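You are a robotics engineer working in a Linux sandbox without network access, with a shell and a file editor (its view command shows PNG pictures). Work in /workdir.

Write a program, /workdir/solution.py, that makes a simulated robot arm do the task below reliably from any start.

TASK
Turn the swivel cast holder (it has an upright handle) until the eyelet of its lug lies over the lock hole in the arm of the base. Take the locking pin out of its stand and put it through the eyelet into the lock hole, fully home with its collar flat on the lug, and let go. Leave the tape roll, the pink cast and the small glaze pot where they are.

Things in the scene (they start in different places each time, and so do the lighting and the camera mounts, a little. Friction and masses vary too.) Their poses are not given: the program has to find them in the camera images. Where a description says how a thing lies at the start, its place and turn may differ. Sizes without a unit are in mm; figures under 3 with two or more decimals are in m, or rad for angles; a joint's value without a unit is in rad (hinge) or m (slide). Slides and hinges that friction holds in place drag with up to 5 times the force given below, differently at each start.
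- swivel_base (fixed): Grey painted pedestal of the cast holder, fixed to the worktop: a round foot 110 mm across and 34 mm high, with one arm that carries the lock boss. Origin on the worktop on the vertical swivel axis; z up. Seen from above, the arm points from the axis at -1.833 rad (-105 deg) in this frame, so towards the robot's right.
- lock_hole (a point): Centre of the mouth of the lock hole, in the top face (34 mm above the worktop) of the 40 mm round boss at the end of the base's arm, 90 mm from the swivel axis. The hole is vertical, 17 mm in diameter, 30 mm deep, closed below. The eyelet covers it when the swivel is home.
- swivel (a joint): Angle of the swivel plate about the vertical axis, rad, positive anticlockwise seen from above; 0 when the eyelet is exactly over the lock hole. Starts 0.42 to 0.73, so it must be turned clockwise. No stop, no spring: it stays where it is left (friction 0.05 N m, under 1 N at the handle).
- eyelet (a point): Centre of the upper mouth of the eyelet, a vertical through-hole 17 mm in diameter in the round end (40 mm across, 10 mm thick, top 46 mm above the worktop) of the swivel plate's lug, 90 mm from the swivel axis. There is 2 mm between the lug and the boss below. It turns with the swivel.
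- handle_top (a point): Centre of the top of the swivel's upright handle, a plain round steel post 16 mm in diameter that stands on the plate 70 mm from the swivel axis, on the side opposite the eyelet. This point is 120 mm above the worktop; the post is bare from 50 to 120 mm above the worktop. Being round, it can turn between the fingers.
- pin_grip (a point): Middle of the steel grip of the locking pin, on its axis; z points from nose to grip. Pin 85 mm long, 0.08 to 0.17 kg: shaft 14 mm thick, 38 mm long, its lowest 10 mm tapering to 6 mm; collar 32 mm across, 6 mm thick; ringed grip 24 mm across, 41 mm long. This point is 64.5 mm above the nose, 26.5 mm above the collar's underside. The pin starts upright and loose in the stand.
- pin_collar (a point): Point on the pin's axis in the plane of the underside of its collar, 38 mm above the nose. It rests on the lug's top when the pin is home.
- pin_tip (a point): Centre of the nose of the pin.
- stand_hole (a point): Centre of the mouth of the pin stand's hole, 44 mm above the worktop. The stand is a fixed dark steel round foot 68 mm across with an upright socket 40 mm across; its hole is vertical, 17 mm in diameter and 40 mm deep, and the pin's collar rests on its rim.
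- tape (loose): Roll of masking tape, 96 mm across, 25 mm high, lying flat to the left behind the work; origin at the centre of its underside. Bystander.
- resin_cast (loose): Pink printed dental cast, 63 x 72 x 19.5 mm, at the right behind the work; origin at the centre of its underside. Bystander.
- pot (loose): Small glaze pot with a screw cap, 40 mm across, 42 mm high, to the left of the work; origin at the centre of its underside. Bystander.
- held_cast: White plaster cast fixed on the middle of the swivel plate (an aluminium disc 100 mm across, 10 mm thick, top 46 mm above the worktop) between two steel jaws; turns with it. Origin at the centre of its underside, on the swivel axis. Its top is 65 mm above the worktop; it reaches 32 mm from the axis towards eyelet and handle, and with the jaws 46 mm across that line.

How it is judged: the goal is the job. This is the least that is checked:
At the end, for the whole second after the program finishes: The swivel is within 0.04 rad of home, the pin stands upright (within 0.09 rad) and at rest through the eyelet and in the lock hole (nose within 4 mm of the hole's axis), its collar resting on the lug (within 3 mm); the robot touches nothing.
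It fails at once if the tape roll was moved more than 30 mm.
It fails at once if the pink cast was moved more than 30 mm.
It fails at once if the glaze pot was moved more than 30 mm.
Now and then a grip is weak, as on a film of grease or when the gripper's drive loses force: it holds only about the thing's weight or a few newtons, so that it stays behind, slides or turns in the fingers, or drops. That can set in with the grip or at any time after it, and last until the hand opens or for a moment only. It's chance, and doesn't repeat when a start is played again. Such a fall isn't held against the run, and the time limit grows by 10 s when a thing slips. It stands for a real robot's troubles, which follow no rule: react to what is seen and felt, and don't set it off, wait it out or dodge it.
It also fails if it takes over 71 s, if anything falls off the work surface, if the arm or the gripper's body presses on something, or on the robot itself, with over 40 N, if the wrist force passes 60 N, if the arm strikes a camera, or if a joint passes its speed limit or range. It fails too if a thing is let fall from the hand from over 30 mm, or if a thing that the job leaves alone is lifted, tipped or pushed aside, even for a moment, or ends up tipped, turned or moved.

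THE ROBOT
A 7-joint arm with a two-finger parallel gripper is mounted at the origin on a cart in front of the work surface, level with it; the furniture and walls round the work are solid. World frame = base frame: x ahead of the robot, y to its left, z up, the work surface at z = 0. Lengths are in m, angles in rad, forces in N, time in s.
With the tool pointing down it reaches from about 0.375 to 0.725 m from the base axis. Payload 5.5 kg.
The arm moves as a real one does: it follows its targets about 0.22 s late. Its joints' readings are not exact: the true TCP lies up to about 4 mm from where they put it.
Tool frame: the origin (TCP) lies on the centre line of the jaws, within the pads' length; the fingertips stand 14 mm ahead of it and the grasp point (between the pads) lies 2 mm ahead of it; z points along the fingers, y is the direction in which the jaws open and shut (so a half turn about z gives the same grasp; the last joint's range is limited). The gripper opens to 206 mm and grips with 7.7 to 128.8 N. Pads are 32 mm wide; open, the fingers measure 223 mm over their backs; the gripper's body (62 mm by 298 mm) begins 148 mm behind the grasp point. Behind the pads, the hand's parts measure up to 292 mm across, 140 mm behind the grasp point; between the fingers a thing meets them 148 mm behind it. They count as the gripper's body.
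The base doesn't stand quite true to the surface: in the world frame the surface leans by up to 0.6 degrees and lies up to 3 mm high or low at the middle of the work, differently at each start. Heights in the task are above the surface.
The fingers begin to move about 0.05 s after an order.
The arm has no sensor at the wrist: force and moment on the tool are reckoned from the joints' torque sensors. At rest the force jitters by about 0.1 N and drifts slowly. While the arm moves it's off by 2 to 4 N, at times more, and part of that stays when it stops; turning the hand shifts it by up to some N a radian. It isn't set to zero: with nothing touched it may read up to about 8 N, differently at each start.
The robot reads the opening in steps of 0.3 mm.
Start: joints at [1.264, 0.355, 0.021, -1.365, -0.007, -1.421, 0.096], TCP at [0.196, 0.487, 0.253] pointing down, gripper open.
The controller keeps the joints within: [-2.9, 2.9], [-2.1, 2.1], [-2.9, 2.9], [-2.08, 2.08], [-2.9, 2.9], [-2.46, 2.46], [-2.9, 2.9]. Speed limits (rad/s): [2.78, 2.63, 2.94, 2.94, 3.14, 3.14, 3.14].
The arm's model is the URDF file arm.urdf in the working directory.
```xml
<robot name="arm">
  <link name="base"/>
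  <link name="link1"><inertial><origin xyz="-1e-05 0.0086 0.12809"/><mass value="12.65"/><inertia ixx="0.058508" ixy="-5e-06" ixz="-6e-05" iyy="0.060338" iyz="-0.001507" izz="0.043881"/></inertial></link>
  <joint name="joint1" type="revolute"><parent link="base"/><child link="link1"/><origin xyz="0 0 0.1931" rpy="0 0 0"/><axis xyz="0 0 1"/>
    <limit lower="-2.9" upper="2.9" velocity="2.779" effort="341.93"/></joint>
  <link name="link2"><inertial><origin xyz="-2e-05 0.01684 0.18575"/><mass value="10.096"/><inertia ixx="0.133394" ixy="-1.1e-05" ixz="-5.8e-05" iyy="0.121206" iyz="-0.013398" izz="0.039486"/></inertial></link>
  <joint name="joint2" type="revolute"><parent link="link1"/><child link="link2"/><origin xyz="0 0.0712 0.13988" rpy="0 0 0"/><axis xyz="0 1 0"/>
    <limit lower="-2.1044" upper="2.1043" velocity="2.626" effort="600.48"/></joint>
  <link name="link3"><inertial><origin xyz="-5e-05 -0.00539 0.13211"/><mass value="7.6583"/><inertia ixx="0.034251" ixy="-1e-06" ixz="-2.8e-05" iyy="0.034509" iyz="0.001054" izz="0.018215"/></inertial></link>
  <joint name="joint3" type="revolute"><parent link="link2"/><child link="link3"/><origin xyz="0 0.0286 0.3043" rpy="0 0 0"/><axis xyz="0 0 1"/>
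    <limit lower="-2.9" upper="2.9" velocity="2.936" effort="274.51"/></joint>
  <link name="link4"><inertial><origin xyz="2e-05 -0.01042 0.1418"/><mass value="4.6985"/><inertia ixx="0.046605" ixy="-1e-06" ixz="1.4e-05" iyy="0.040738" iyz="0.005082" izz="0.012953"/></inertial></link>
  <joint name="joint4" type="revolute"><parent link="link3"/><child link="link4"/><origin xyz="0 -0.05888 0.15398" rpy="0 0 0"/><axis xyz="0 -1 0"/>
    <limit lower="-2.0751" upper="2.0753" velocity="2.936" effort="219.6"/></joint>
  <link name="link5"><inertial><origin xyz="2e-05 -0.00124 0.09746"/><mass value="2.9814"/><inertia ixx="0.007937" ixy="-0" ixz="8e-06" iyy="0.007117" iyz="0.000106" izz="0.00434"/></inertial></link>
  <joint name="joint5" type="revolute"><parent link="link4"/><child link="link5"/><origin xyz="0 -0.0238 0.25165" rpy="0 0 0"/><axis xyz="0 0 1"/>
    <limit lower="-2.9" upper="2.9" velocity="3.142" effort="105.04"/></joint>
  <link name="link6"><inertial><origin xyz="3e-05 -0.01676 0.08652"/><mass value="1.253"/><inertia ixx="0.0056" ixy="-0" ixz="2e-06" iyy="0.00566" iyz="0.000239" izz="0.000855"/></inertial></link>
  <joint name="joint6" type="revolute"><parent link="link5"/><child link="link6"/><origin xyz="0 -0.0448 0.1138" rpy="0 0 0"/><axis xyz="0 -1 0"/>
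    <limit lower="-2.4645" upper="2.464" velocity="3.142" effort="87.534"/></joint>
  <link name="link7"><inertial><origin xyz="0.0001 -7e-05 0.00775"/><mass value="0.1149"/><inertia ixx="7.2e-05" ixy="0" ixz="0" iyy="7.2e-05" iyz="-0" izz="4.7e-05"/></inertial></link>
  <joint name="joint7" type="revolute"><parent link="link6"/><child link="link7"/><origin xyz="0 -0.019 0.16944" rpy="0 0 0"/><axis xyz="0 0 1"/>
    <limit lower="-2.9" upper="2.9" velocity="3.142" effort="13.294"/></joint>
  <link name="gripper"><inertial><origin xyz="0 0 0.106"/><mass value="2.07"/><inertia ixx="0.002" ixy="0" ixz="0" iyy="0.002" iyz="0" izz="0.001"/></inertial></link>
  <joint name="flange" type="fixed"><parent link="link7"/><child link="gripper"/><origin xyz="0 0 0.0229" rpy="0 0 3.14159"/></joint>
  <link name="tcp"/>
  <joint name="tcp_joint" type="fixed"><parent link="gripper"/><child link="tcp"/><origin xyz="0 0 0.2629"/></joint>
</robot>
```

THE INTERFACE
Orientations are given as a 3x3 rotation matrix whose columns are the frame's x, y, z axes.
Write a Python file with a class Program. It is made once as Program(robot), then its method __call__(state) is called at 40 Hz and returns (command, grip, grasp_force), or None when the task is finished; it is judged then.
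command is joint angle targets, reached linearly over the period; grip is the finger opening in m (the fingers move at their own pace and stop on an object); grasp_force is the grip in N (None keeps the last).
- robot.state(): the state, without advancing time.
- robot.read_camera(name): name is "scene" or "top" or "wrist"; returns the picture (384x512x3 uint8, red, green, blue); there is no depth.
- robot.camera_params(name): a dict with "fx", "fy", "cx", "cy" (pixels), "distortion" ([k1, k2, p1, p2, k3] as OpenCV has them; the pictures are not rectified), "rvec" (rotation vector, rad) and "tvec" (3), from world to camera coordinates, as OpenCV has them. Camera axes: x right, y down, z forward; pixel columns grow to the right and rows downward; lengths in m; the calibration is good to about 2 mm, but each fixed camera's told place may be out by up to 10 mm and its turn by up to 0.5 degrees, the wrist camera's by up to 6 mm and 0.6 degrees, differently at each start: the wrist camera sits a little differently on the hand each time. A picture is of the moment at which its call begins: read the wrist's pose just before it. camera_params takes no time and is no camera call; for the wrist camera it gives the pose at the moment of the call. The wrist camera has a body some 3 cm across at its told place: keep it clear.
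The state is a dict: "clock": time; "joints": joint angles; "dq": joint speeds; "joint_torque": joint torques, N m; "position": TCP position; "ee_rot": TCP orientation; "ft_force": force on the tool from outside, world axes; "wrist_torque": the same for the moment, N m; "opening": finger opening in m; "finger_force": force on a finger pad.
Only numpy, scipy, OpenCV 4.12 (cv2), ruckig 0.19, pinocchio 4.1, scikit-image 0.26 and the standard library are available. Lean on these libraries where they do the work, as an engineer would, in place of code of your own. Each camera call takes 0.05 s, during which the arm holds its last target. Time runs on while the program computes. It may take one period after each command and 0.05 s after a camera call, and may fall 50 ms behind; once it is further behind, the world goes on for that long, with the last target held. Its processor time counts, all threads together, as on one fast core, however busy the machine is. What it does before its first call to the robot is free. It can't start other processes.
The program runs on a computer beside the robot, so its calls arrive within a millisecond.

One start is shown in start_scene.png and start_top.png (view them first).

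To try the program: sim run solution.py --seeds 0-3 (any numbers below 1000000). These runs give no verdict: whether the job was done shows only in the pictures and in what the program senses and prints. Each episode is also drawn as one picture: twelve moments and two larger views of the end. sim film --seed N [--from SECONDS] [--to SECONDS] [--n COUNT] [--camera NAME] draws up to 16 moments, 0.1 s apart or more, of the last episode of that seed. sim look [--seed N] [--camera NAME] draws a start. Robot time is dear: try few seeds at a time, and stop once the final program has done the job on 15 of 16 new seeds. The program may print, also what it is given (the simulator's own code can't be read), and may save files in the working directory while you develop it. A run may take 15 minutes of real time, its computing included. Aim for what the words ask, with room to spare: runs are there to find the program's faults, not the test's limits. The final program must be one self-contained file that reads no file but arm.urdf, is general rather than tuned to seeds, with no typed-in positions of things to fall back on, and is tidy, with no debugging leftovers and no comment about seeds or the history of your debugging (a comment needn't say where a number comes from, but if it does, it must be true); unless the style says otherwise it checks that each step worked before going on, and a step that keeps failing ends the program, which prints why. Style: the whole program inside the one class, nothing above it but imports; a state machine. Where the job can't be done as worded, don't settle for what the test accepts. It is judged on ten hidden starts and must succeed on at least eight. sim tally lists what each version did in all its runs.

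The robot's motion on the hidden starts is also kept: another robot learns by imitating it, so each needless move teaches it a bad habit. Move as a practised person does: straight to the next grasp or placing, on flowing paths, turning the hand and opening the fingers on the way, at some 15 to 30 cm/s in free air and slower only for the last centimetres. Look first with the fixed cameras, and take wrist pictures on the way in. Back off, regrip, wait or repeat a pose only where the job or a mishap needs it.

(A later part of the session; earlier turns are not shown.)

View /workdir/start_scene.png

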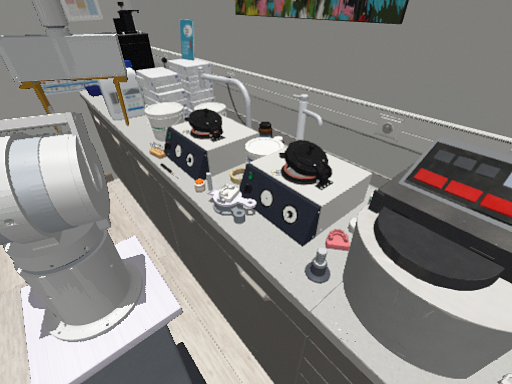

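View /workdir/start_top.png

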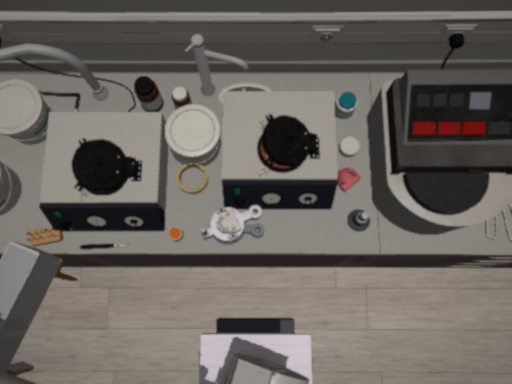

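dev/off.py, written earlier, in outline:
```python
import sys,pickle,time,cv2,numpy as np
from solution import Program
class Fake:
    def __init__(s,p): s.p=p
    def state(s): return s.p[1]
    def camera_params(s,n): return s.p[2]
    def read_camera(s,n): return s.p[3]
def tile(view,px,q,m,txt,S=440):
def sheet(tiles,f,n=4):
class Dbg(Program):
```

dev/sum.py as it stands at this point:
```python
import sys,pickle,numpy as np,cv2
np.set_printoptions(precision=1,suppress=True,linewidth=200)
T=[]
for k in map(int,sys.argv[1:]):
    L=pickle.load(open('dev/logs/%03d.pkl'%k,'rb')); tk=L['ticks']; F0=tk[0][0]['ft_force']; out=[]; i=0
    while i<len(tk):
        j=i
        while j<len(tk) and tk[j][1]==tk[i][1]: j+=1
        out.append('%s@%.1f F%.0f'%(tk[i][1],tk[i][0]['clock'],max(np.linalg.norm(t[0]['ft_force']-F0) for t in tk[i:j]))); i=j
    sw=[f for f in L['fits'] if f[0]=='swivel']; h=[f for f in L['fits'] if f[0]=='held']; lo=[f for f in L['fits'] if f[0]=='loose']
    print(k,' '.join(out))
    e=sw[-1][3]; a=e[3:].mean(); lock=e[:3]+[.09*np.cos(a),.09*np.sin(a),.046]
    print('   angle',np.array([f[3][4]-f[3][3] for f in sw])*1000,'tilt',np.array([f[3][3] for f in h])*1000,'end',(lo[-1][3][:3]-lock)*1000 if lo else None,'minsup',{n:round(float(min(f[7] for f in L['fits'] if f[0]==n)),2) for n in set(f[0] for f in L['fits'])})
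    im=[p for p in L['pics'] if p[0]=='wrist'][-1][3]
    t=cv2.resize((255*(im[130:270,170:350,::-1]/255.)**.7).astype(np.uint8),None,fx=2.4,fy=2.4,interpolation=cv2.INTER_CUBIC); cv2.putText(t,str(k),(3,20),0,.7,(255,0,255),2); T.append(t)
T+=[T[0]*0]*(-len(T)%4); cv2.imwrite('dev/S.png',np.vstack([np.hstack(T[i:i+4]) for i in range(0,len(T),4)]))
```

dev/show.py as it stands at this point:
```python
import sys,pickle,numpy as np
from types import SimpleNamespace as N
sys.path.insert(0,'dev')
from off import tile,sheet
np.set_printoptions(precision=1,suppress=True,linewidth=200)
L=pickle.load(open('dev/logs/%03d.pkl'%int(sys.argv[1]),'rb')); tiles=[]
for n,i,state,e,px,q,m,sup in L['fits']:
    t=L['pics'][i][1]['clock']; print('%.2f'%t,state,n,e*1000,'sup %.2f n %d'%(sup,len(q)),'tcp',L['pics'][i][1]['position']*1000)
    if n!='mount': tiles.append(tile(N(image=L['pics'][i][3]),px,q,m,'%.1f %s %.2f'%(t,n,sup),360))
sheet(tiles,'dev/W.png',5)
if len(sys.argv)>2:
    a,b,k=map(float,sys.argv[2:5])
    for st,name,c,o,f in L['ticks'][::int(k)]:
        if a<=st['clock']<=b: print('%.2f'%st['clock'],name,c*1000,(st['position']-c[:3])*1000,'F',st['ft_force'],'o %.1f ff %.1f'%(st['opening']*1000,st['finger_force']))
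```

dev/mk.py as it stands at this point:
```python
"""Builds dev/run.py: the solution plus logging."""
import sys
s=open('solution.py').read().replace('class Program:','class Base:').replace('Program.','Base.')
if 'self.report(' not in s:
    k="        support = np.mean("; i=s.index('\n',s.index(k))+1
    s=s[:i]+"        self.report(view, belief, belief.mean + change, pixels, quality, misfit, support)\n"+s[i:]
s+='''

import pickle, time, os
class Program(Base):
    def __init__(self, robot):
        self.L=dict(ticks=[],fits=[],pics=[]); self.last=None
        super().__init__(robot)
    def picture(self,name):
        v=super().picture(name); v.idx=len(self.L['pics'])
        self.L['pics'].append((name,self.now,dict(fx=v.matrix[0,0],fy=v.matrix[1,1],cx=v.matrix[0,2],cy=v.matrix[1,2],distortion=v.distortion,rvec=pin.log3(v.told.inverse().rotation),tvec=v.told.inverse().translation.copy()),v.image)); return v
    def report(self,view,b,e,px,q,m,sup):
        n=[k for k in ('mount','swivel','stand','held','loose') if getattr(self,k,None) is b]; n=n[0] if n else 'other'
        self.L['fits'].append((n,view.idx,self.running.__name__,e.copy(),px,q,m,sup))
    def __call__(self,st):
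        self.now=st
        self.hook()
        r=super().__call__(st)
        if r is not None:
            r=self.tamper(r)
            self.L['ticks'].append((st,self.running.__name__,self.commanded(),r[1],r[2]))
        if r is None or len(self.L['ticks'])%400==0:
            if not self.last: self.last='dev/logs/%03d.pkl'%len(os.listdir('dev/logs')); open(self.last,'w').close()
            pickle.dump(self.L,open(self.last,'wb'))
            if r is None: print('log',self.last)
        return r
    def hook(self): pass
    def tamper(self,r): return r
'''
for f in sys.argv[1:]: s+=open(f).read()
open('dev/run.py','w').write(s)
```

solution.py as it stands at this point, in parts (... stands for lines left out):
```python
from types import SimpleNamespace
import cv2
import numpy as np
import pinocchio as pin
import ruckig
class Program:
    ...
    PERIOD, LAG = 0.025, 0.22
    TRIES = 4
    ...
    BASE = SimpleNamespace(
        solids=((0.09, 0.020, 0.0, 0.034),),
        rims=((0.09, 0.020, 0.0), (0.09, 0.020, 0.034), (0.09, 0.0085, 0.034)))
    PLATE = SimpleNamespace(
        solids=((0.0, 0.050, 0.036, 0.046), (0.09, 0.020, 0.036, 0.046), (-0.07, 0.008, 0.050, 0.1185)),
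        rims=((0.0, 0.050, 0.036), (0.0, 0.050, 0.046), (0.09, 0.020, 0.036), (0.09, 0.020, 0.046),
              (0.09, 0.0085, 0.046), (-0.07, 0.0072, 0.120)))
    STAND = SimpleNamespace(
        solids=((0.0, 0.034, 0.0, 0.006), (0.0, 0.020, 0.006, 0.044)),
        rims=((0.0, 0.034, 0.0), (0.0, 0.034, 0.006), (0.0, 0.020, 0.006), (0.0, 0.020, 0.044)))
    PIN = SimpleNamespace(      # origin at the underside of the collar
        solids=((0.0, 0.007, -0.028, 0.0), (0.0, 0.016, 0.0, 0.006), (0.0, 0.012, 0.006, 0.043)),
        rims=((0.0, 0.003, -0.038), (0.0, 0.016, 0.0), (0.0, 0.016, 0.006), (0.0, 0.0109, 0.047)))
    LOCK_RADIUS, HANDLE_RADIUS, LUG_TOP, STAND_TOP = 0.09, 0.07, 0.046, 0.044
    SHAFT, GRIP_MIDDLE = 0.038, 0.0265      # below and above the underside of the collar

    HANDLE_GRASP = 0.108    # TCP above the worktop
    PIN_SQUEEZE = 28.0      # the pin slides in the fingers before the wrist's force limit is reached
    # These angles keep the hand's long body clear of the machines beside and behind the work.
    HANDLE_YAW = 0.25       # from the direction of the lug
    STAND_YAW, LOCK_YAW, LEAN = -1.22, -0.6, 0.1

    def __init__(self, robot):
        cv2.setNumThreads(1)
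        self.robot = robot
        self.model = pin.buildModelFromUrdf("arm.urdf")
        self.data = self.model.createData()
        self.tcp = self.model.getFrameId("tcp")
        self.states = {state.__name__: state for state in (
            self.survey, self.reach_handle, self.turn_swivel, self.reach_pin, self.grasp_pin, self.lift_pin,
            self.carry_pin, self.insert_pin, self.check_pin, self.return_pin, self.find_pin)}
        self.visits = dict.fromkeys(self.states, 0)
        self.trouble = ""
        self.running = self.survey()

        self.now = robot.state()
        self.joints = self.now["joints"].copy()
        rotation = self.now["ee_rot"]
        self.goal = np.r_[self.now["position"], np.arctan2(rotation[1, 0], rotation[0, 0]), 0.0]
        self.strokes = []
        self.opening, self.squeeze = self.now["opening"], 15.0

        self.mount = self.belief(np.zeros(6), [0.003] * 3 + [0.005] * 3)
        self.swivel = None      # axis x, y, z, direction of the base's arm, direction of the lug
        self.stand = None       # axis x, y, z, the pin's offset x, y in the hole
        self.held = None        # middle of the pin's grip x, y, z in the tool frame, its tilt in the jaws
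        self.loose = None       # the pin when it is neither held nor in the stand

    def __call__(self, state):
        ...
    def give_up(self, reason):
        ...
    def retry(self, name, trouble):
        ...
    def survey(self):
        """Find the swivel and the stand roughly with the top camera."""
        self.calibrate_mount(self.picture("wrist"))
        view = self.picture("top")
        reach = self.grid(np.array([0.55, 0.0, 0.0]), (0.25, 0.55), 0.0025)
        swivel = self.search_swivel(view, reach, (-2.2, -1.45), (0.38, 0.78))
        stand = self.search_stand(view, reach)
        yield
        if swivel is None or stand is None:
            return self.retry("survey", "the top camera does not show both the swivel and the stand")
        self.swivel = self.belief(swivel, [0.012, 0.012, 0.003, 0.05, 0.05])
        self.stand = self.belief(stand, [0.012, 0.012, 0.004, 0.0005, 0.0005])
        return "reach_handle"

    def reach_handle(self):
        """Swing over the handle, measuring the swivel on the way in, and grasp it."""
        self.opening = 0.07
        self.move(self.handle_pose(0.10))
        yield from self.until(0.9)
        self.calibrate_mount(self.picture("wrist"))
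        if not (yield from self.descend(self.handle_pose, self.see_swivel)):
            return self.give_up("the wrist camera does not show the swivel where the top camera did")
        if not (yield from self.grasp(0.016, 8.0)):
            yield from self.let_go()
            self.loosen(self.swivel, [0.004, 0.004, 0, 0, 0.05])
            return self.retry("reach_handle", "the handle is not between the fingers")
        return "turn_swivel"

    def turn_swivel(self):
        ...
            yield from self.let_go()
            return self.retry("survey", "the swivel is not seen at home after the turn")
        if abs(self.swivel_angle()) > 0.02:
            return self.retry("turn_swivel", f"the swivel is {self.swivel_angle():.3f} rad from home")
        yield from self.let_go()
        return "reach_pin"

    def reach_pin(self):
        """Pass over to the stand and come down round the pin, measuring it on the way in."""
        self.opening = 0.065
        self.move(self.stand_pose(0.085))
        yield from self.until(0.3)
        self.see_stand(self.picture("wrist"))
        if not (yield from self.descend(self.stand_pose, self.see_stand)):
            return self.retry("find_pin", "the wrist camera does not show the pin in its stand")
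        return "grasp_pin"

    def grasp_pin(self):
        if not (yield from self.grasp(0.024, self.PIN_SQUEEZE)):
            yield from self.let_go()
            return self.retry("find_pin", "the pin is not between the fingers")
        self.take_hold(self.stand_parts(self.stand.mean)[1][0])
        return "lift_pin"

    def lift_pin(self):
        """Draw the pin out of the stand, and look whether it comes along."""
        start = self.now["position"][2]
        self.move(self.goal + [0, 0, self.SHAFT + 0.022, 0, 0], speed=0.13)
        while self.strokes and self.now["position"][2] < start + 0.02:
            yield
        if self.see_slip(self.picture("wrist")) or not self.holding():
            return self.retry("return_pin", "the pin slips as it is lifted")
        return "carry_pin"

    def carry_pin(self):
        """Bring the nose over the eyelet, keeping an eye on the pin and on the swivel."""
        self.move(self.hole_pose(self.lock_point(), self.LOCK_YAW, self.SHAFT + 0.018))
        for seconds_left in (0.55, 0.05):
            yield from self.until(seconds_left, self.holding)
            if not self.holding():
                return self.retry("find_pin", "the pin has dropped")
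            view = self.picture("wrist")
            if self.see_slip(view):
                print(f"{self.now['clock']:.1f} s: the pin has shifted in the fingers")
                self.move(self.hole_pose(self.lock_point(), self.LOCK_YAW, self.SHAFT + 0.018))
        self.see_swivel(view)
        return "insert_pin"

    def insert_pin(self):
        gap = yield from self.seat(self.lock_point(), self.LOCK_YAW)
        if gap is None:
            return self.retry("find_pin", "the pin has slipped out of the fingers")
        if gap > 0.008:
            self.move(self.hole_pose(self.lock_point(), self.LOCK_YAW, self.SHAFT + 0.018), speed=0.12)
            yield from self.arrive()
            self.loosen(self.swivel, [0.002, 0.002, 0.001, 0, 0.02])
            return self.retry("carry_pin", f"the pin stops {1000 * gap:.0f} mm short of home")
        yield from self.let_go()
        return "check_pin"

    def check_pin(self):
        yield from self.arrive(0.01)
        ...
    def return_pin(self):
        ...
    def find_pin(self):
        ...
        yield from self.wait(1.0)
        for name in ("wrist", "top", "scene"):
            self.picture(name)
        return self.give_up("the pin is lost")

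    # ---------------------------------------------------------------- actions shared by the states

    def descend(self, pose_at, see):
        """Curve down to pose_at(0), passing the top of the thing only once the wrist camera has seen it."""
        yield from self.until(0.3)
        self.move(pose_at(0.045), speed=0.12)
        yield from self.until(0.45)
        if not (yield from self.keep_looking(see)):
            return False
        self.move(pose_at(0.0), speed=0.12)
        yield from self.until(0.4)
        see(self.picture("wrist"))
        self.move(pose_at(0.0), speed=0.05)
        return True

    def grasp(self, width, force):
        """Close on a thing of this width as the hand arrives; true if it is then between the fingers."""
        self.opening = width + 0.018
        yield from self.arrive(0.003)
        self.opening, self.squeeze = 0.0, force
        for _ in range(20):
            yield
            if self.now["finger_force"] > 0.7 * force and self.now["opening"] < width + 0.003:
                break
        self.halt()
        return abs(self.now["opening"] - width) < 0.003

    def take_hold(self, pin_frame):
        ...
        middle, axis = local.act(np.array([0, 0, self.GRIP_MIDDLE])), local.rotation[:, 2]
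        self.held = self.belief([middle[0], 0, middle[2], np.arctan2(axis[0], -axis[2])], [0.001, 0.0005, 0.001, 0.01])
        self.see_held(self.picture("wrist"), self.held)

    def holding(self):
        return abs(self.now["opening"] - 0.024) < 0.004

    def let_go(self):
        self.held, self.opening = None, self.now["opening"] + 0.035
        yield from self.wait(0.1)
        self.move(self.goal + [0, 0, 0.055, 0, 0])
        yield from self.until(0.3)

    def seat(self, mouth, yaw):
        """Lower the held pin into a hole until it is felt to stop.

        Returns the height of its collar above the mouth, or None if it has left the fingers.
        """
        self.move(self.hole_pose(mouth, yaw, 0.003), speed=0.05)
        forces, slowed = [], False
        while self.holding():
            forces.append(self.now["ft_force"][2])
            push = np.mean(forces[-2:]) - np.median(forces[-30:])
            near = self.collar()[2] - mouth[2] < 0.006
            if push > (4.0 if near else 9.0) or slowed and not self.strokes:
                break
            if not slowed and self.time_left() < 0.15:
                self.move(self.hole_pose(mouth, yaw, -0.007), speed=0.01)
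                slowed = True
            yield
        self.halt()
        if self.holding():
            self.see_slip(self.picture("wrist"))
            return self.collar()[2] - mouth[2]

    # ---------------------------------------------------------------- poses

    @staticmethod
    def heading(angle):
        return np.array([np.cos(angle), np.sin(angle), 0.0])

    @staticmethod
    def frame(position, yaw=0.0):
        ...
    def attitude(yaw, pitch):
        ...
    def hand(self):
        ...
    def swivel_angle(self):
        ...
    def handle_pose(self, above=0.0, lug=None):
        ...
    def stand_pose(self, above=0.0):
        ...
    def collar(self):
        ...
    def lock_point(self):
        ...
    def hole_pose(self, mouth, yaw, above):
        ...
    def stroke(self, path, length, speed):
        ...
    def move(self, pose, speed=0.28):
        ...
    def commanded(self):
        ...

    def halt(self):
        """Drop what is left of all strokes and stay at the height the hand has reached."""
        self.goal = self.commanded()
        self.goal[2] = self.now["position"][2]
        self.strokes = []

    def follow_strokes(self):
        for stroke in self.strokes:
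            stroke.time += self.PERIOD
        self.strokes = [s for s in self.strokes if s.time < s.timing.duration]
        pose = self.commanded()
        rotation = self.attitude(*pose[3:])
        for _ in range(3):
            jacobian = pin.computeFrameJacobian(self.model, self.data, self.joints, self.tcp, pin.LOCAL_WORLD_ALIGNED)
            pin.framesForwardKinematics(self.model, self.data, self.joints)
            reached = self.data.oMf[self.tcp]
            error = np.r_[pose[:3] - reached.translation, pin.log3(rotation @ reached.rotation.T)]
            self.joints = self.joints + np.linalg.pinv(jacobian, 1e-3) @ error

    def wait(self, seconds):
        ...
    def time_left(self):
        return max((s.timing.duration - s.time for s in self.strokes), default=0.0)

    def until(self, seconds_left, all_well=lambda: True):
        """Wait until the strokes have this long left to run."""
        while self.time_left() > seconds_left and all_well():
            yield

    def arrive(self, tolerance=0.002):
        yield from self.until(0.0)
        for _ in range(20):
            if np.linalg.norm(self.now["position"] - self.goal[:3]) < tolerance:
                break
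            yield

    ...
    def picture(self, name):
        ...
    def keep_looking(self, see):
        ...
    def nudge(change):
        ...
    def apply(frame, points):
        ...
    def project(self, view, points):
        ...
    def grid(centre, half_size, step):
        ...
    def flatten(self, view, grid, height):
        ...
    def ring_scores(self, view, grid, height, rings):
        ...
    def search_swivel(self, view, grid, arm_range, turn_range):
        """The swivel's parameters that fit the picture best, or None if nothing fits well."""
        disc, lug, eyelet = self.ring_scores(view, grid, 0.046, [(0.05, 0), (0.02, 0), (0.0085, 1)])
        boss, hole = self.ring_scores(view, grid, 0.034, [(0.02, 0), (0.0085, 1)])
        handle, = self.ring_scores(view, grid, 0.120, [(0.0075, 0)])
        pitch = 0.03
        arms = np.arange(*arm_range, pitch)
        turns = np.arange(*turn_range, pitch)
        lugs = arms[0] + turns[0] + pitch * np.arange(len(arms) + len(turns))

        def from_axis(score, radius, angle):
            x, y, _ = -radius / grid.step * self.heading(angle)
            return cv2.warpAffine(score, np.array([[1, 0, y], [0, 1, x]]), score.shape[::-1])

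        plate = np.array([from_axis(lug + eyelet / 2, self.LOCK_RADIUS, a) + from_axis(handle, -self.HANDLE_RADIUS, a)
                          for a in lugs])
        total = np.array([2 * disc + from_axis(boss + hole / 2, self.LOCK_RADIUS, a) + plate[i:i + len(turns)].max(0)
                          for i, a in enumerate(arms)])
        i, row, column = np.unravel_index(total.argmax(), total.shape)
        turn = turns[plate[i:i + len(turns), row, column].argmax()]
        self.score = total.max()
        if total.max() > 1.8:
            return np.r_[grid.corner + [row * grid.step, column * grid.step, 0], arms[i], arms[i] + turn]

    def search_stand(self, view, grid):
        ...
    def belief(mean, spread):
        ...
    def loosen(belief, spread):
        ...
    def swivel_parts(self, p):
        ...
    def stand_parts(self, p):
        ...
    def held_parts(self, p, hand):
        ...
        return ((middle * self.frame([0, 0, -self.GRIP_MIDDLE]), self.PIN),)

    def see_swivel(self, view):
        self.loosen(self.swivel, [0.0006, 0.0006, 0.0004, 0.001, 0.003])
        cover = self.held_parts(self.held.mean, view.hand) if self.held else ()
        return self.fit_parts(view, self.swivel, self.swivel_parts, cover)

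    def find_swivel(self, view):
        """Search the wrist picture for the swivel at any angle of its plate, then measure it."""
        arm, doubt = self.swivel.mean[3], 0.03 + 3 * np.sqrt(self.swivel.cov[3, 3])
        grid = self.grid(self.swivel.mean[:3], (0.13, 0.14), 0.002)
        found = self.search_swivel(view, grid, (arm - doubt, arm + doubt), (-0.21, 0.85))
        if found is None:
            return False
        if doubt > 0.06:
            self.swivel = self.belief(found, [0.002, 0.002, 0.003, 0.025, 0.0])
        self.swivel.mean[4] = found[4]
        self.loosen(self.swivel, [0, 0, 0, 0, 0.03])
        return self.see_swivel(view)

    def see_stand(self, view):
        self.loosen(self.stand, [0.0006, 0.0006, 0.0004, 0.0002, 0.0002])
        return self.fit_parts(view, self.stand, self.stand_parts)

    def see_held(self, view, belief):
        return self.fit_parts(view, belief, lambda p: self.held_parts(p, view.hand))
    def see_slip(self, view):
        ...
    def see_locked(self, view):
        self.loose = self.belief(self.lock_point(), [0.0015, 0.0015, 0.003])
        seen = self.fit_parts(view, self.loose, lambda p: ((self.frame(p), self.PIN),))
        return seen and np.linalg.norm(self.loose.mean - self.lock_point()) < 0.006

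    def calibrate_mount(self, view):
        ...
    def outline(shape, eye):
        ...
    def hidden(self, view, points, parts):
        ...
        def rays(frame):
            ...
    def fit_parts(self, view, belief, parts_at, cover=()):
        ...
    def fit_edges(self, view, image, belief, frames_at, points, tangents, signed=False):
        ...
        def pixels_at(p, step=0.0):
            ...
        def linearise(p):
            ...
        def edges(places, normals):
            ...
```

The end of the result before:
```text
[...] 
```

```bash
cd /workdir; python dev/show.py 7 3.4 5 3 | grep -vE "held|other|stand"; cp dev/W.png dev/S.png; cat > dev/t2.py <<'E'
import sys,pickle,time,cv2,numpy as np,glob
sys.path.insert(0,'dev'); from off import Fake,tile,sheet
from run import Base
np.set_printoptions(precision=0,suppress=True,linewidth=200)
T=[]
class D(Base):
    def report(s,view,b,e,px,q,m,sup): T.append(tile(view,px,q,m,'%.2f'%sup,600))
for k in (7,):
    L=pickle.load(open('dev/logs/%03d.pkl'%k,'rb')); fk=Fake(L['pics'][1]); p=D(fk)
    p.mount.mean=[x[3] for x in L['fits'] if x[0]=='mount'][-1]
    p.swivel=p.belief(p.search_swivel(p.picture('top'),p.grid(np.array([.55,0,0]),(.25,.55),.0025),(-2.2,-1.45),(.38,.78)),[.012,.012,.003,.05,.05])
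    for i in (3,5,14): fk.p=L['pics'][i]; p.find_swivel(p.picture('wrist'))
sheet(T,'dev/W.png',3)
E
python dev/mk.py; python dev/t2.py
```

View /workdir/dev/W.png

View /workdir/dev/S.png

```text
0.00 survey mount [-1.6 -0.2 -6.5 -2.3 -0.1 -1.2] sup 1.00 n 112 tcp [195.4 486.9 252.1]
1.48 reach_handle mount [-1.7 -0.2 -7.8 -3.1  0.4 -0.7] sup 1.00 n 112 tcp [302.6 340.  233. ]
2.43 reach_handle swivel [  472.     62.7     1.7 -1781.6 -1182.9] sup 0.51 n 390 tcp [436.3 154.4 207.7]
2.78 reach_handle swivel [  473.3    62.5     0.1 -1795.2 -1185. ] sup 0.57 n 407 tcp [445.2 147.7 176.1]
4.58 turn_swivel swivel [  473.7    62.5    -0.1 -1796.1 -1782.5] sup 0.54 n 305 tcp [488.2 132.1 107.4]
10.43 carry_pin swivel [  473.6    63.1     0.2 -1796.1 -1781.9] sup 0.46 n 158 tcp [453.5 -44.9 130.3]
13.08 check_pin loose [453.7 -23.4  46.5] sup 0.83 n 102 tcp [456.7 -24.7 117.9]
3.43 reach_handle [ 447.   127.3  108.1 -935.     0. ] [-0.1 -0.2  1.5] F [2.2 5.1 0.5] o 32.3 ff 0.0
3.51 reach_handle [ 447.   127.3  108.1 -935.     0. ] [0.6 0.2 1.3] F [2.  5.1 0.2] o 18.2 ff 0.0
3.58 turn_swivel [ 447.4  127.5  109.4 -941.1    0. ] [ 0.3  0.  -0.1] F [1.6 4.8 7.3] o 15.8 ff 7.0
3.66 turn_swivel [ 450.   128.5  109.4 -982.1    0. ] [-2.3 -1.  -0.1] F [ 1.   4.8 10.5] o 15.8 ff 8.0
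3.73 turn_swivel [  455.3   130.1   109.4 -1060.2     0. ] [-7.6 -2.6 -0.1] F [ 1.4  1.3 13.9] o 15.8 ff 8.0
3.81 turn_swivel [  461.1   131.4   109.4 -1145.9     0. ] [-13.3  -3.4  -0.9] F [-0.6 -3.8 13.7] o 15.8 ff 8.0
3.88 turn_swivel [  467.1   132.2   109.4 -1231.7     0. ] [-16.8  -2.9  -1.6] F [-1.7 -0.9 13.9] o 15.8 ff 8.0
3.96 turn_swivel [  473.1   132.5   109.4 -1317.4     0. ] [-18.7  -1.9  -1.6] F [-3.5  6.2 11.6] o 15.8 ff 8.0
4.03 turn_swivel [  479.1   132.2   109.4 -1403.1     0. ] [-19.1  -0.3  -1.6] F [-5.5  8.7 10.7] o 15.8 ff 8.0
4.11 turn_swivel [  484.7   131.5   109.4 -1484.7     0. ] [-18.8   1.3  -1.7] F [-4.5  8.3 14.8] o 15.8 ff 8.0
4.18 turn_swivel [  488.2   130.9   109.4 -1534.9     0. ] [-16.3   2.5  -1.8] F [-3.1  6.3 13.7] o 15.8 ff 8.0
4.26 turn_swivel [  488.9   130.7   109.4 -1545.2     0. ] [-11.4   2.6  -1.8] F [-3.2  4.5 13.1] o 15.8 ff 8.0
4.33 turn_swivel [  488.9   130.7   109.4 -1545.2     0. ] [-6.4  2.2 -1.8] F [-3.8  4.2 13.9] o 15.8 ff 8.0
4.41 turn_swivel [  488.9   130.7   109.4 -1545.2     0. ] [-2.8  1.7 -1.9] F [-1.9  2.6 13.4] o 15.8 ff 8.0
4.48 turn_swivel [  488.9   130.7   109.4 -1545.2     0. ] [-1.2  1.4 -2. ] F [-1.7  1.8 14.1] o 15.8 ff 8.0
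4.56 turn_swivel [  488.9   130.7   109.4 -1545.2     0. ] [-0.7  1.4 -2.1] F [-1.1  1.9 11.1] o 15.8 ff 8.0
4.68 turn_swivel [  488.9   130.7   109.4 -1545.2     0. ] [-0.7  1.4 -2.1] F [-0.5  2.1  8.2] o 15.8 ff 8.0
4.76 turn_swivel [  488.9   130.7   109.6 -1545.2     0. ] [-0.6  2.3 -2.4] F [2.6 6.2 0.7] o 26.3 ff 0.0
4.83 turn_swivel [  488.9   130.7   111.4 -1545.2     0. ] [-0.8  2.4 -3.9] F [2.4 5.8 0.7] o 42.8 ff 0.0
4.91 turn_swivel [  488.9   130.7   117.3 -1545.2     0. ] [-0.6  1.8 -9.1] F [3.1 5.7 0.3] o 49.3 ff 0.0
4.98 turn_swivel [  488.9   130.7   127.5 -1545.2     0. ] [ -0.5   1.2 -18.3] F [3.3 6.7 0.1] o 50.5 ff 0.0
```

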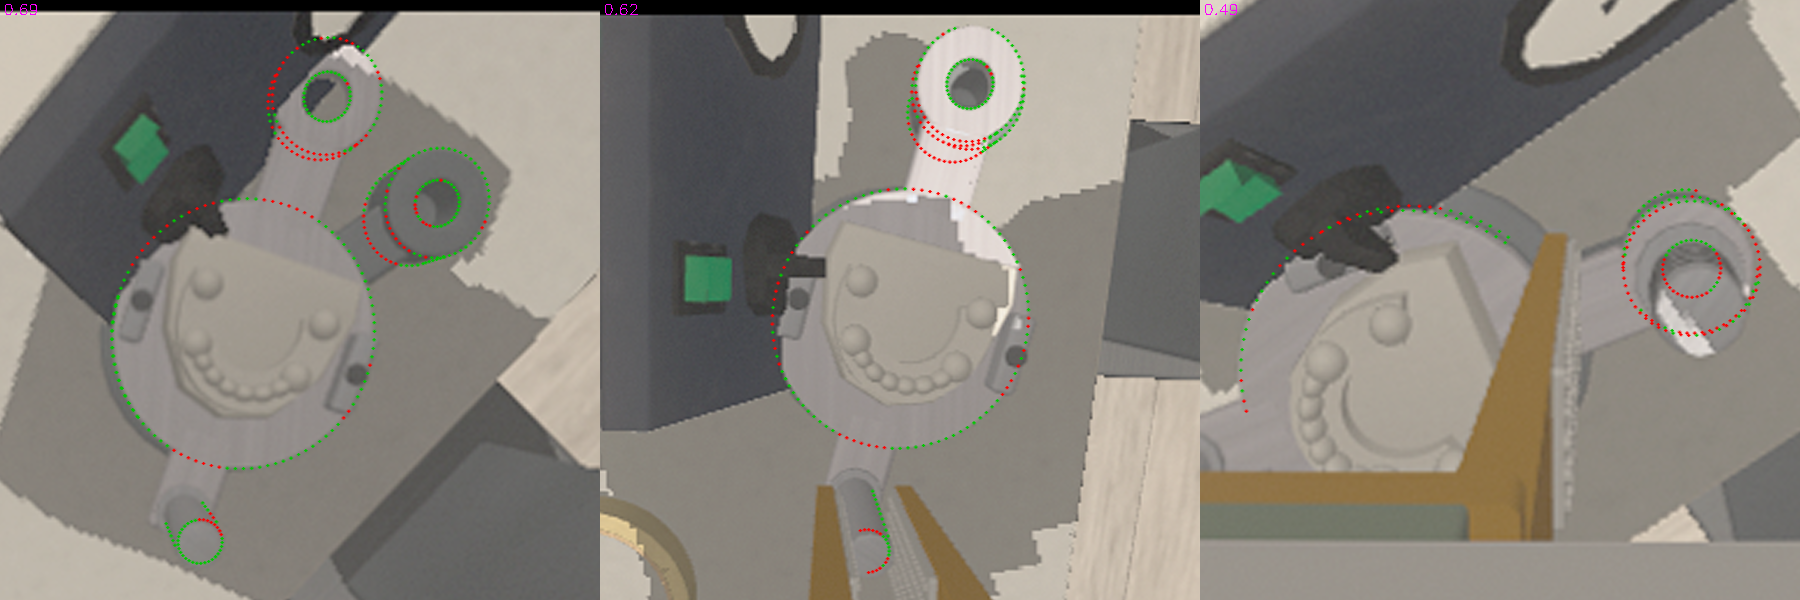

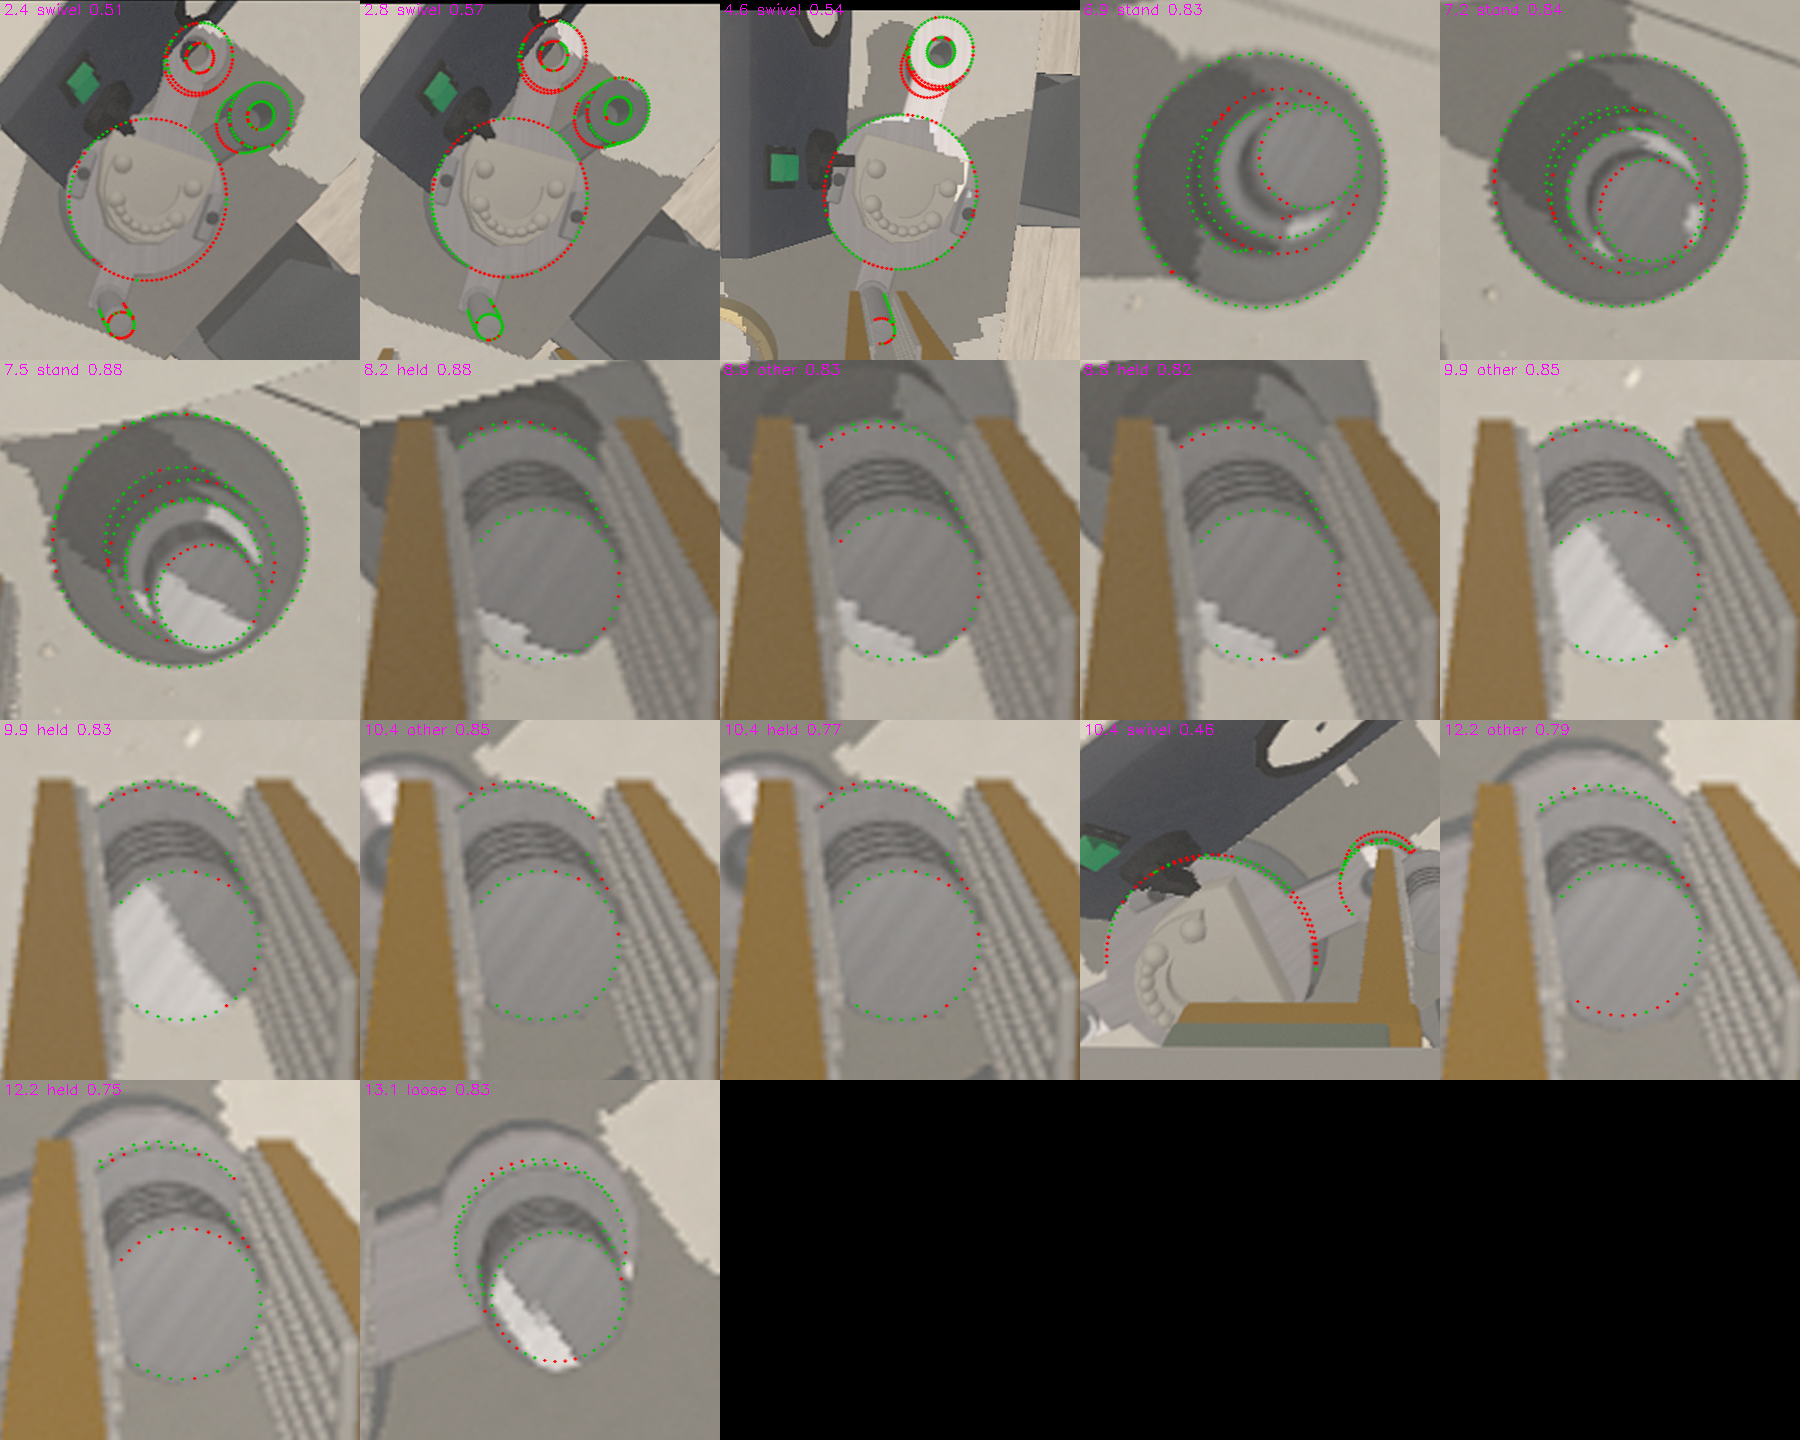

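```bash
cd /workdir; python - <<'E'
s=open('solution.py').read()
def sub(a,b,new):
    global s
    i=s.index(a); j=s.index(b,i) if b else len(s); s=s[:i]+new+s[j:]
s=s.replace("        self.score = total.max()\n","")
s=s.replace("    PIN_SQUEEZE = 28.0 ","    HANDLE_SQUEEZE = 9.0    # a jammed swivel prises the fingers open long before any force limit\n    PIN_SQUEEZE = 18.0 ")
s=s.replace("[0.012, 0.012, 0.003, 0.05, 0.05]","[0.012, 0.012, 0.003, 0.05, 0.07]")
sub("    def find_swivel(","    def see_stand(",'''    def find_swivel(self, view):
        """Search the wrist picture for the swivel over all angles that are still in doubt, then measure it."""
        arm, turn = self.swivel.mean[3], self.swivel_angle()
        arm_doubt, turn_doubt = 0.03 + 3 * np.sqrt(np.diag(self.swivel.cov)[3:])
        found = self.search_swivel(view, self.grid(self.swivel.mean[:3], (0.13, 0.14), 0.002),
                                   (arm - arm_doubt, arm + arm_doubt), (turn - turn_doubt, turn + turn_doubt))
        if found is None:
            return False
        if arm_doubt > 0.09:
            self.swivel = self.belief(found, [0.002, 0.002, 0.003, 0.025, 0.025])
        self.swivel.mean[4] = found[4]
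        return self.see_swivel(view)

''')
sub("        if not (yield from self.descend(self.handle_pose","    def reach_pin",'''        if not (yield from self.descend(self.handle_pose, self.find_swivel, self.see_swivel)):
            return self.give_up("the wrist camera does not show the swivel where the top camera did")
        return "grasp_handle"

    def grasp_handle(self):
        if (yield from self.grasp(0.016, self.HANDLE_SQUEEZE)):
            return "turn_swivel"
        yield from self.let_go()
        self.loosen(self.swivel, [0.004, 0.004, 0, 0, 0.07])
        return self.retry("reach_handle", "the handle is not between the fingers")

    def turn_swivel(self):
        """Lead the handle round the axis until the eyelet is over the lock hole."""
        def prised():
            return self.now["opening"] > 0.019

        arm, lug = self.swivel.mean[3:]
        start, origin = self.handle_pose(lug=lug), self.now["position"]
        self.stroke(lambda s: self.handle_pose(lug=lug + s * (arm - lug)) - start,
                    abs(arm - lug) * self.HANDLE_RADIUS, speed=0.08)
        yield from self.until(0.0, prised)
        yield from self.wait(self.LAG + 0.05, prised)
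        stuck = prised()
        spoke = self.swivel.mean[:3] - (start[:3] + self.now["position"] - origin)
        self.swivel.mean[4] = np.arctan2(spoke[1], spoke[0])
        self.loosen(self.swivel, [0, 0, 0, 0, 0.04])
        if stuck:
            self.halt(sideways=True)
            self.opening = 0.045
            yield from self.wait(0.3)
        if not (yield from self.keep_looking(self.find_swivel)):
            yield from self.let_go()
            return self.retry("reach_handle", "the swivel is not seen after the turn")
        if stuck:
            self.jams += 1
            trouble = f"the swivel sticks {self.swivel_angle():.2f} rad from home"
            if self.jams == 3:
                yield from self.let_go()
                yield from self.arrive()
                return self.give_up(f"{trouble} with every new grip: something blocks it")
            self.move(self.handle_pose(), speed=0.05)
            return self.retry("grasp_handle", trouble)
        if abs(self.swivel_angle()) > 0.02:
            return self.retry("turn_swivel", f"the swivel is {self.swivel_angle():.3f} rad from home")
        yield from self.let_go()
        return "reach_pin"

''')
s=s.replace("self.descend(self.stand_pose, self.see_stand)","self.descend(self.stand_pose, self.see_stand, self.see_stand)")
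s=s.replace("self.survey, self.reach_handle, self.turn_swivel, self.reach_pin, self.grasp_pin, self.lift_pin,\n            self.carry_pin,","self.survey, self.reach_handle, self.grasp_handle, self.turn_swivel, self.reach_pin, self.grasp_pin,\n            self.lift_pin, self.carry_pin,")
s=s.replace('        self.trouble = ""\n','        self.trouble, self.jams = "", 0\n').replace("TRIES = 4","TRIES = 6")
sub("    def lift_pin(","    def insert_pin",'''    def lift_pin(self):
        """Draw the pin out of the stand, feeling and looking whether it comes along."""
        start = self.now["position"][2]
        self.move(self.goal + [0, 0, self.SHAFT + 0.022, 0, 0], speed=0.12)
        yield from self.until(0.0, lambda: self.grip_weak() or self.now["position"][2] > start + 0.02)
        if self.grip_weak() or self.see_slip(self.picture("wrist")):
            self.halt()
            return self.retry("return_pin", "the pin slips as it is lifted")
        return "carry_pin"

    def carry_pin(self):
        """Bring the nose over the eyelet, keeping an eye on the pin and on the swivel."""
        def over_eyelet():
            return self.hole_pose(self.lock_point(), self.LOCK_YAW, self.SHAFT + 0.018)

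        self.move(over_eyelet())
        for seconds_left in (0.3, 0.05):
            while self.time_left() > seconds_left and self.holding():
                if self.grip_weak():
                    self.squeeze = 4 * self.PIN_SQUEEZE
                yield
            if not self.holding():
                return self.retry("find_pin", "the pin has dropped")
            view = self.picture("wrist")
            if self.see_slip(view):
                print(f"{self.now['clock']:.1f} s: the pin has slid in the fingers")
                self.move(over_eyelet())
            self.see_swivel(view)
            yield
        self.squeeze = self.PIN_SQUEEZE
        return "insert_pin"

''')
sub("    def descend(","    def grasp(",'''    def descend(self, pose_at, find, see):
        """Curve down to pose_at(0), passing the top of the thing only once the wrist camera has found it."""
        yield from self.until(0.3)
        self.move(pose_at(0.045), speed=0.12)
        yield from self.until(0.45)
        if not (yield from self.keep_looking(find)):
            return False
        self.move(pose_at(0.045), speed=0.1)
        self.move(pose_at(0.0), speed=0.1)
        yield from self.until(0.4)
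        see(self.picture("wrist"))
        self.move(pose_at(0.0), speed=0.05)
        return True

''')
s=s.replace("self.opening = width + 0.018","self.opening = width + 0.022")
s=s.replace("    def let_go(self):",'''    def grip_weak(self):
        return self.now["finger_force"] < 0.6 * self.PIN_SQUEEZE

    def let_go(self):''')
sub("        self.move(self.hole_pose(mouth, yaw, 0.003), speed=0.05)","    # ---------------------------------------------------------------- poses",'''        self.move(self.hole_pose(mouth, yaw, 0.002), speed=0.045)
        forces, slowed = [], False
        while self.holding() and not (slowed and not self.strokes):
            forces.append(self.now["ft_force"][2])
            near = self.collar()[2] - mouth[2] < 0.006
            if forces[-1] - np.median(forces[-30:]) > (3.0 if near else 8.0):
                break
            if not slowed and self.time_left() < 0.1:
                self.move(self.hole_pose(mouth, yaw, -0.008), speed=0.008)
                slowed = True
            yield
        # The arm runs on towards its earlier targets, so aim as far above for a moment.
        overrun = self.now["position"][2] - self.commanded()[2]
        self.halt()
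        self.goal[2] += overrun / 2
        yield from self.wait(0.1)
        self.goal[2] -= overrun / 2
        if self.holding():
            self.see_slip(self.picture("wrist"))
            return self.collar()[2] - mouth[2]

''')
sub("    def halt(","    def follow_strokes",'''    def halt(self, sideways=False):
        """Drop what is left of all strokes and stay at the height (and place) that the hand has reached."""
        self.goal = self.commanded()
        axes = slice(0 if sideways else 2, 3)
        self.goal[axes] = self.now["position"][axes]
        self.strokes = []

''')
sub("    def wait(","    def arrive",'''    def wait(self, seconds, stop=lambda: False):
        for _ in range(round(seconds / self.PERIOD)):
            if stop():
                break
            yield

    def time_left(self):
        return max((s.timing.duration - s.time for s in self.strokes), default=0.0)

    def until(self, seconds_left, stop=lambda: False):
        """Wait until the strokes have this long left to run."""
        while self.time_left() > seconds_left and not stop():
            yield

''')
s=s.replace("seen and np.linalg","seen > 0.6 and np.linalg")
open('solution.py','w').write(s)
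m=open('dev/mk.py').read()
m=m.replace("if r is None or len(self.L['ticks'])%400==0:","if r is None or (np.linalg.norm(st['ft_force'])>45 and not self.last):")
open('dev/mk.py','w').write(m)
E
python dev/mk.py; for s in 200 204 104 110 124 135; do sim run dev/run.py --seeds $s | grep -vE "drawn|^1 run|printed"; done;  python dev/sum.py $(seq 15 20)
```

View /workdir/dev/S.png

```text
seed 200: ran (13.94 s, 0.29 s of it while the program computed)
  peaks (forces smoothed over 0.04 s; joint_speed as a share of its limit): {'wrist_N': 19.62, 'joint_speed': 0.3}
    Done: the swivel is home and locked.
    log dev/logs/015.pkl
seed 204: ran (10.9 s, 0.12 s of it while the program computed)
  peaks (forces smoothed over 0.04 s; joint_speed as a share of its limit): {'wrist_N': 24.84, 'joint_speed': 0.26}
    4.5 s: the swivel sticks 0.24 rad from home; going to grasp_handle
    6.5 s: the swivel sticks 0.24 rad from home; going to grasp_handle
    Stopped: the swivel sticks 0.24 rad from home with every new grip: something blocks it
    log dev/logs/016.pkl
seed 104: ran (14.78 s, 0.26 s of it while the program computed)
  peaks (forces smoothed over 0.04 s; joint_speed as a share of its limit): {'wrist_N': 19.47, 'joint_speed': 0.3}
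    Done: the swivel is home and locked.
    log dev/logs/017.pkl
seed 110: ran (11.95 s, 0.53 s of it while the program computed)
  peaks (forces smoothed over 0.04 s; joint_speed as a share of its limit): {'wrist_N': 24.96, 'joint_speed': 0.28}
    4.7 s: the swivel sticks 0.44 rad from home; going to grasp_handle
    7.1 s: the swivel sticks 0.44 rad from home; going to grasp_handle
    Stopped: the swivel sticks 0.44 rad from home with every new grip: something blocks it
    log dev/logs/018.pkl
seed 124: ran (15.05 s, 0.25 s of it while the program computed)
  peaks (forces smoothed over 0.04 s; joint_speed as a share of its limit): {'wrist_N': 16.63, 'joint_speed': 0.29}
    Done: the swivel is home and locked.
    log dev/logs/019.pkl
seed 135: ran (11.52 s, 0.24 s of it while the program computed)
  peaks (forces smoothed over 0.04 s; joint_speed as a share of its limit): {'wrist_N': 25.54, 'joint_speed': 0.28}
    4.5 s: the swivel sticks 0.31 rad from home; going to grasp_handle
    6.9 s: the swivel sticks 0.31 rad from home; going to grasp_handle
    Stopped: the swivel sticks 0.31 rad from home with every new grip: something blocks it
    log dev/logs/020.pkl
15 survey@0.0 F0 reach_handle@0.4 F4 grasp_handle@3.0 F3 turn_swivel@3.8 F22 reach_pin@5.5 F5 grasp_pin@7.2 F2 lift_pin@8.0 F13 carry_pin@8.6 F5 insert_pin@9.6 F20 check_pin@12.3 F5
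   angle [712.6 711.4 -17.2 -17.6 -18.8] tilt [104.2 101.9 100.7  93.6  94.7] end [ 1.4 -0.5 -1. ] minsup {'stand': 0.69, 'swivel': 0.47, 'other': 0.79, 'loose': 0.98, 'held': 0.76, 'mount': 0.93}
16 survey@0.0 F0 reach_handle@0.2 F5 grasp_handle@2.8 F4 turn_swivel@3.6 F29 grasp_handle@4.5 F2 turn_swivel@5.8 F22 grasp_handle@6.5 F3 turn_swivel@7.9 F23
   angle [427.  426.3 240.3 241.1 240.8] tilt [] end None minsup {'swivel': 0.72, 'mount': 1.0}
17 survey@0.0 F0 reach_handle@0.4 F5 grasp_handle@2.8 F5 turn_swivel@3.6 F22 reach_pin@5.3 F6 grasp_pin@7.5 F4 lift_pin@8.3 F12 carry_pin@8.9 F7 insert_pin@10.4 F17 check_pin@13.1 F5
   angle [662.  661.4  -2.1   0.3  -0.6] tilt [104.5  98.2 100.1 100.7 105. ] end [ 1.5 -1.2 -0.7] minsup {'stand': 0.89, 'swivel': 0.61, 'other': 0.6, 'loose': 0.93, 'held': 0.75, 'mount': 0.99}
18 survey@0.0 F0 reach_handle@0.7 F12 grasp_handle@3.1 F11 turn_swivel@3.9 F35 grasp_handle@4.7 F11 turn_swivel@6.4 F30 grasp_handle@7.1 F11 turn_swivel@8.9 F31
   angle [506.4 506.1 439.9 440.1 439.3] tilt [] end None minsup {'swivel': 0.7, 'mount': 1.0}
19 survey@0.0 F0 reach_handle@0.4 F6 grasp_handle@2.9 F7 turn_swivel@3.7 F21 reach_pin@5.3 F9 grasp_pin@7.7 F7 lift_pin@8.4 F10 carry_pin@9.1 F9 insert_pin@10.7 F19 check_pin@13.4 F8
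   angle [626.1 626.6  11.4  11.8  10.8] tilt [105.3  93.   89.1  85.8  97.2] end [ 1.5 -0.9 -1.8] minsup {'stand': 0.83, 'swivel': 0.54, 'other': 0.82, 'loose': 0.96, 'held': 0.8, 'mount': 0.93}
20 survey@0.0 F0 reach_handle@0.4 F7 grasp_handle@2.8 F6 turn_swivel@3.6 F24 grasp_handle@4.5 F7 turn_swivel@6.1 F18 grasp_handle@6.9 F7 turn_swivel@8.5 F18
   angle [571.1 568.6 312.9 309.8 310.6] tilt [] end None minsup {'swivel': 0.66, 'mount': 0.91}
```

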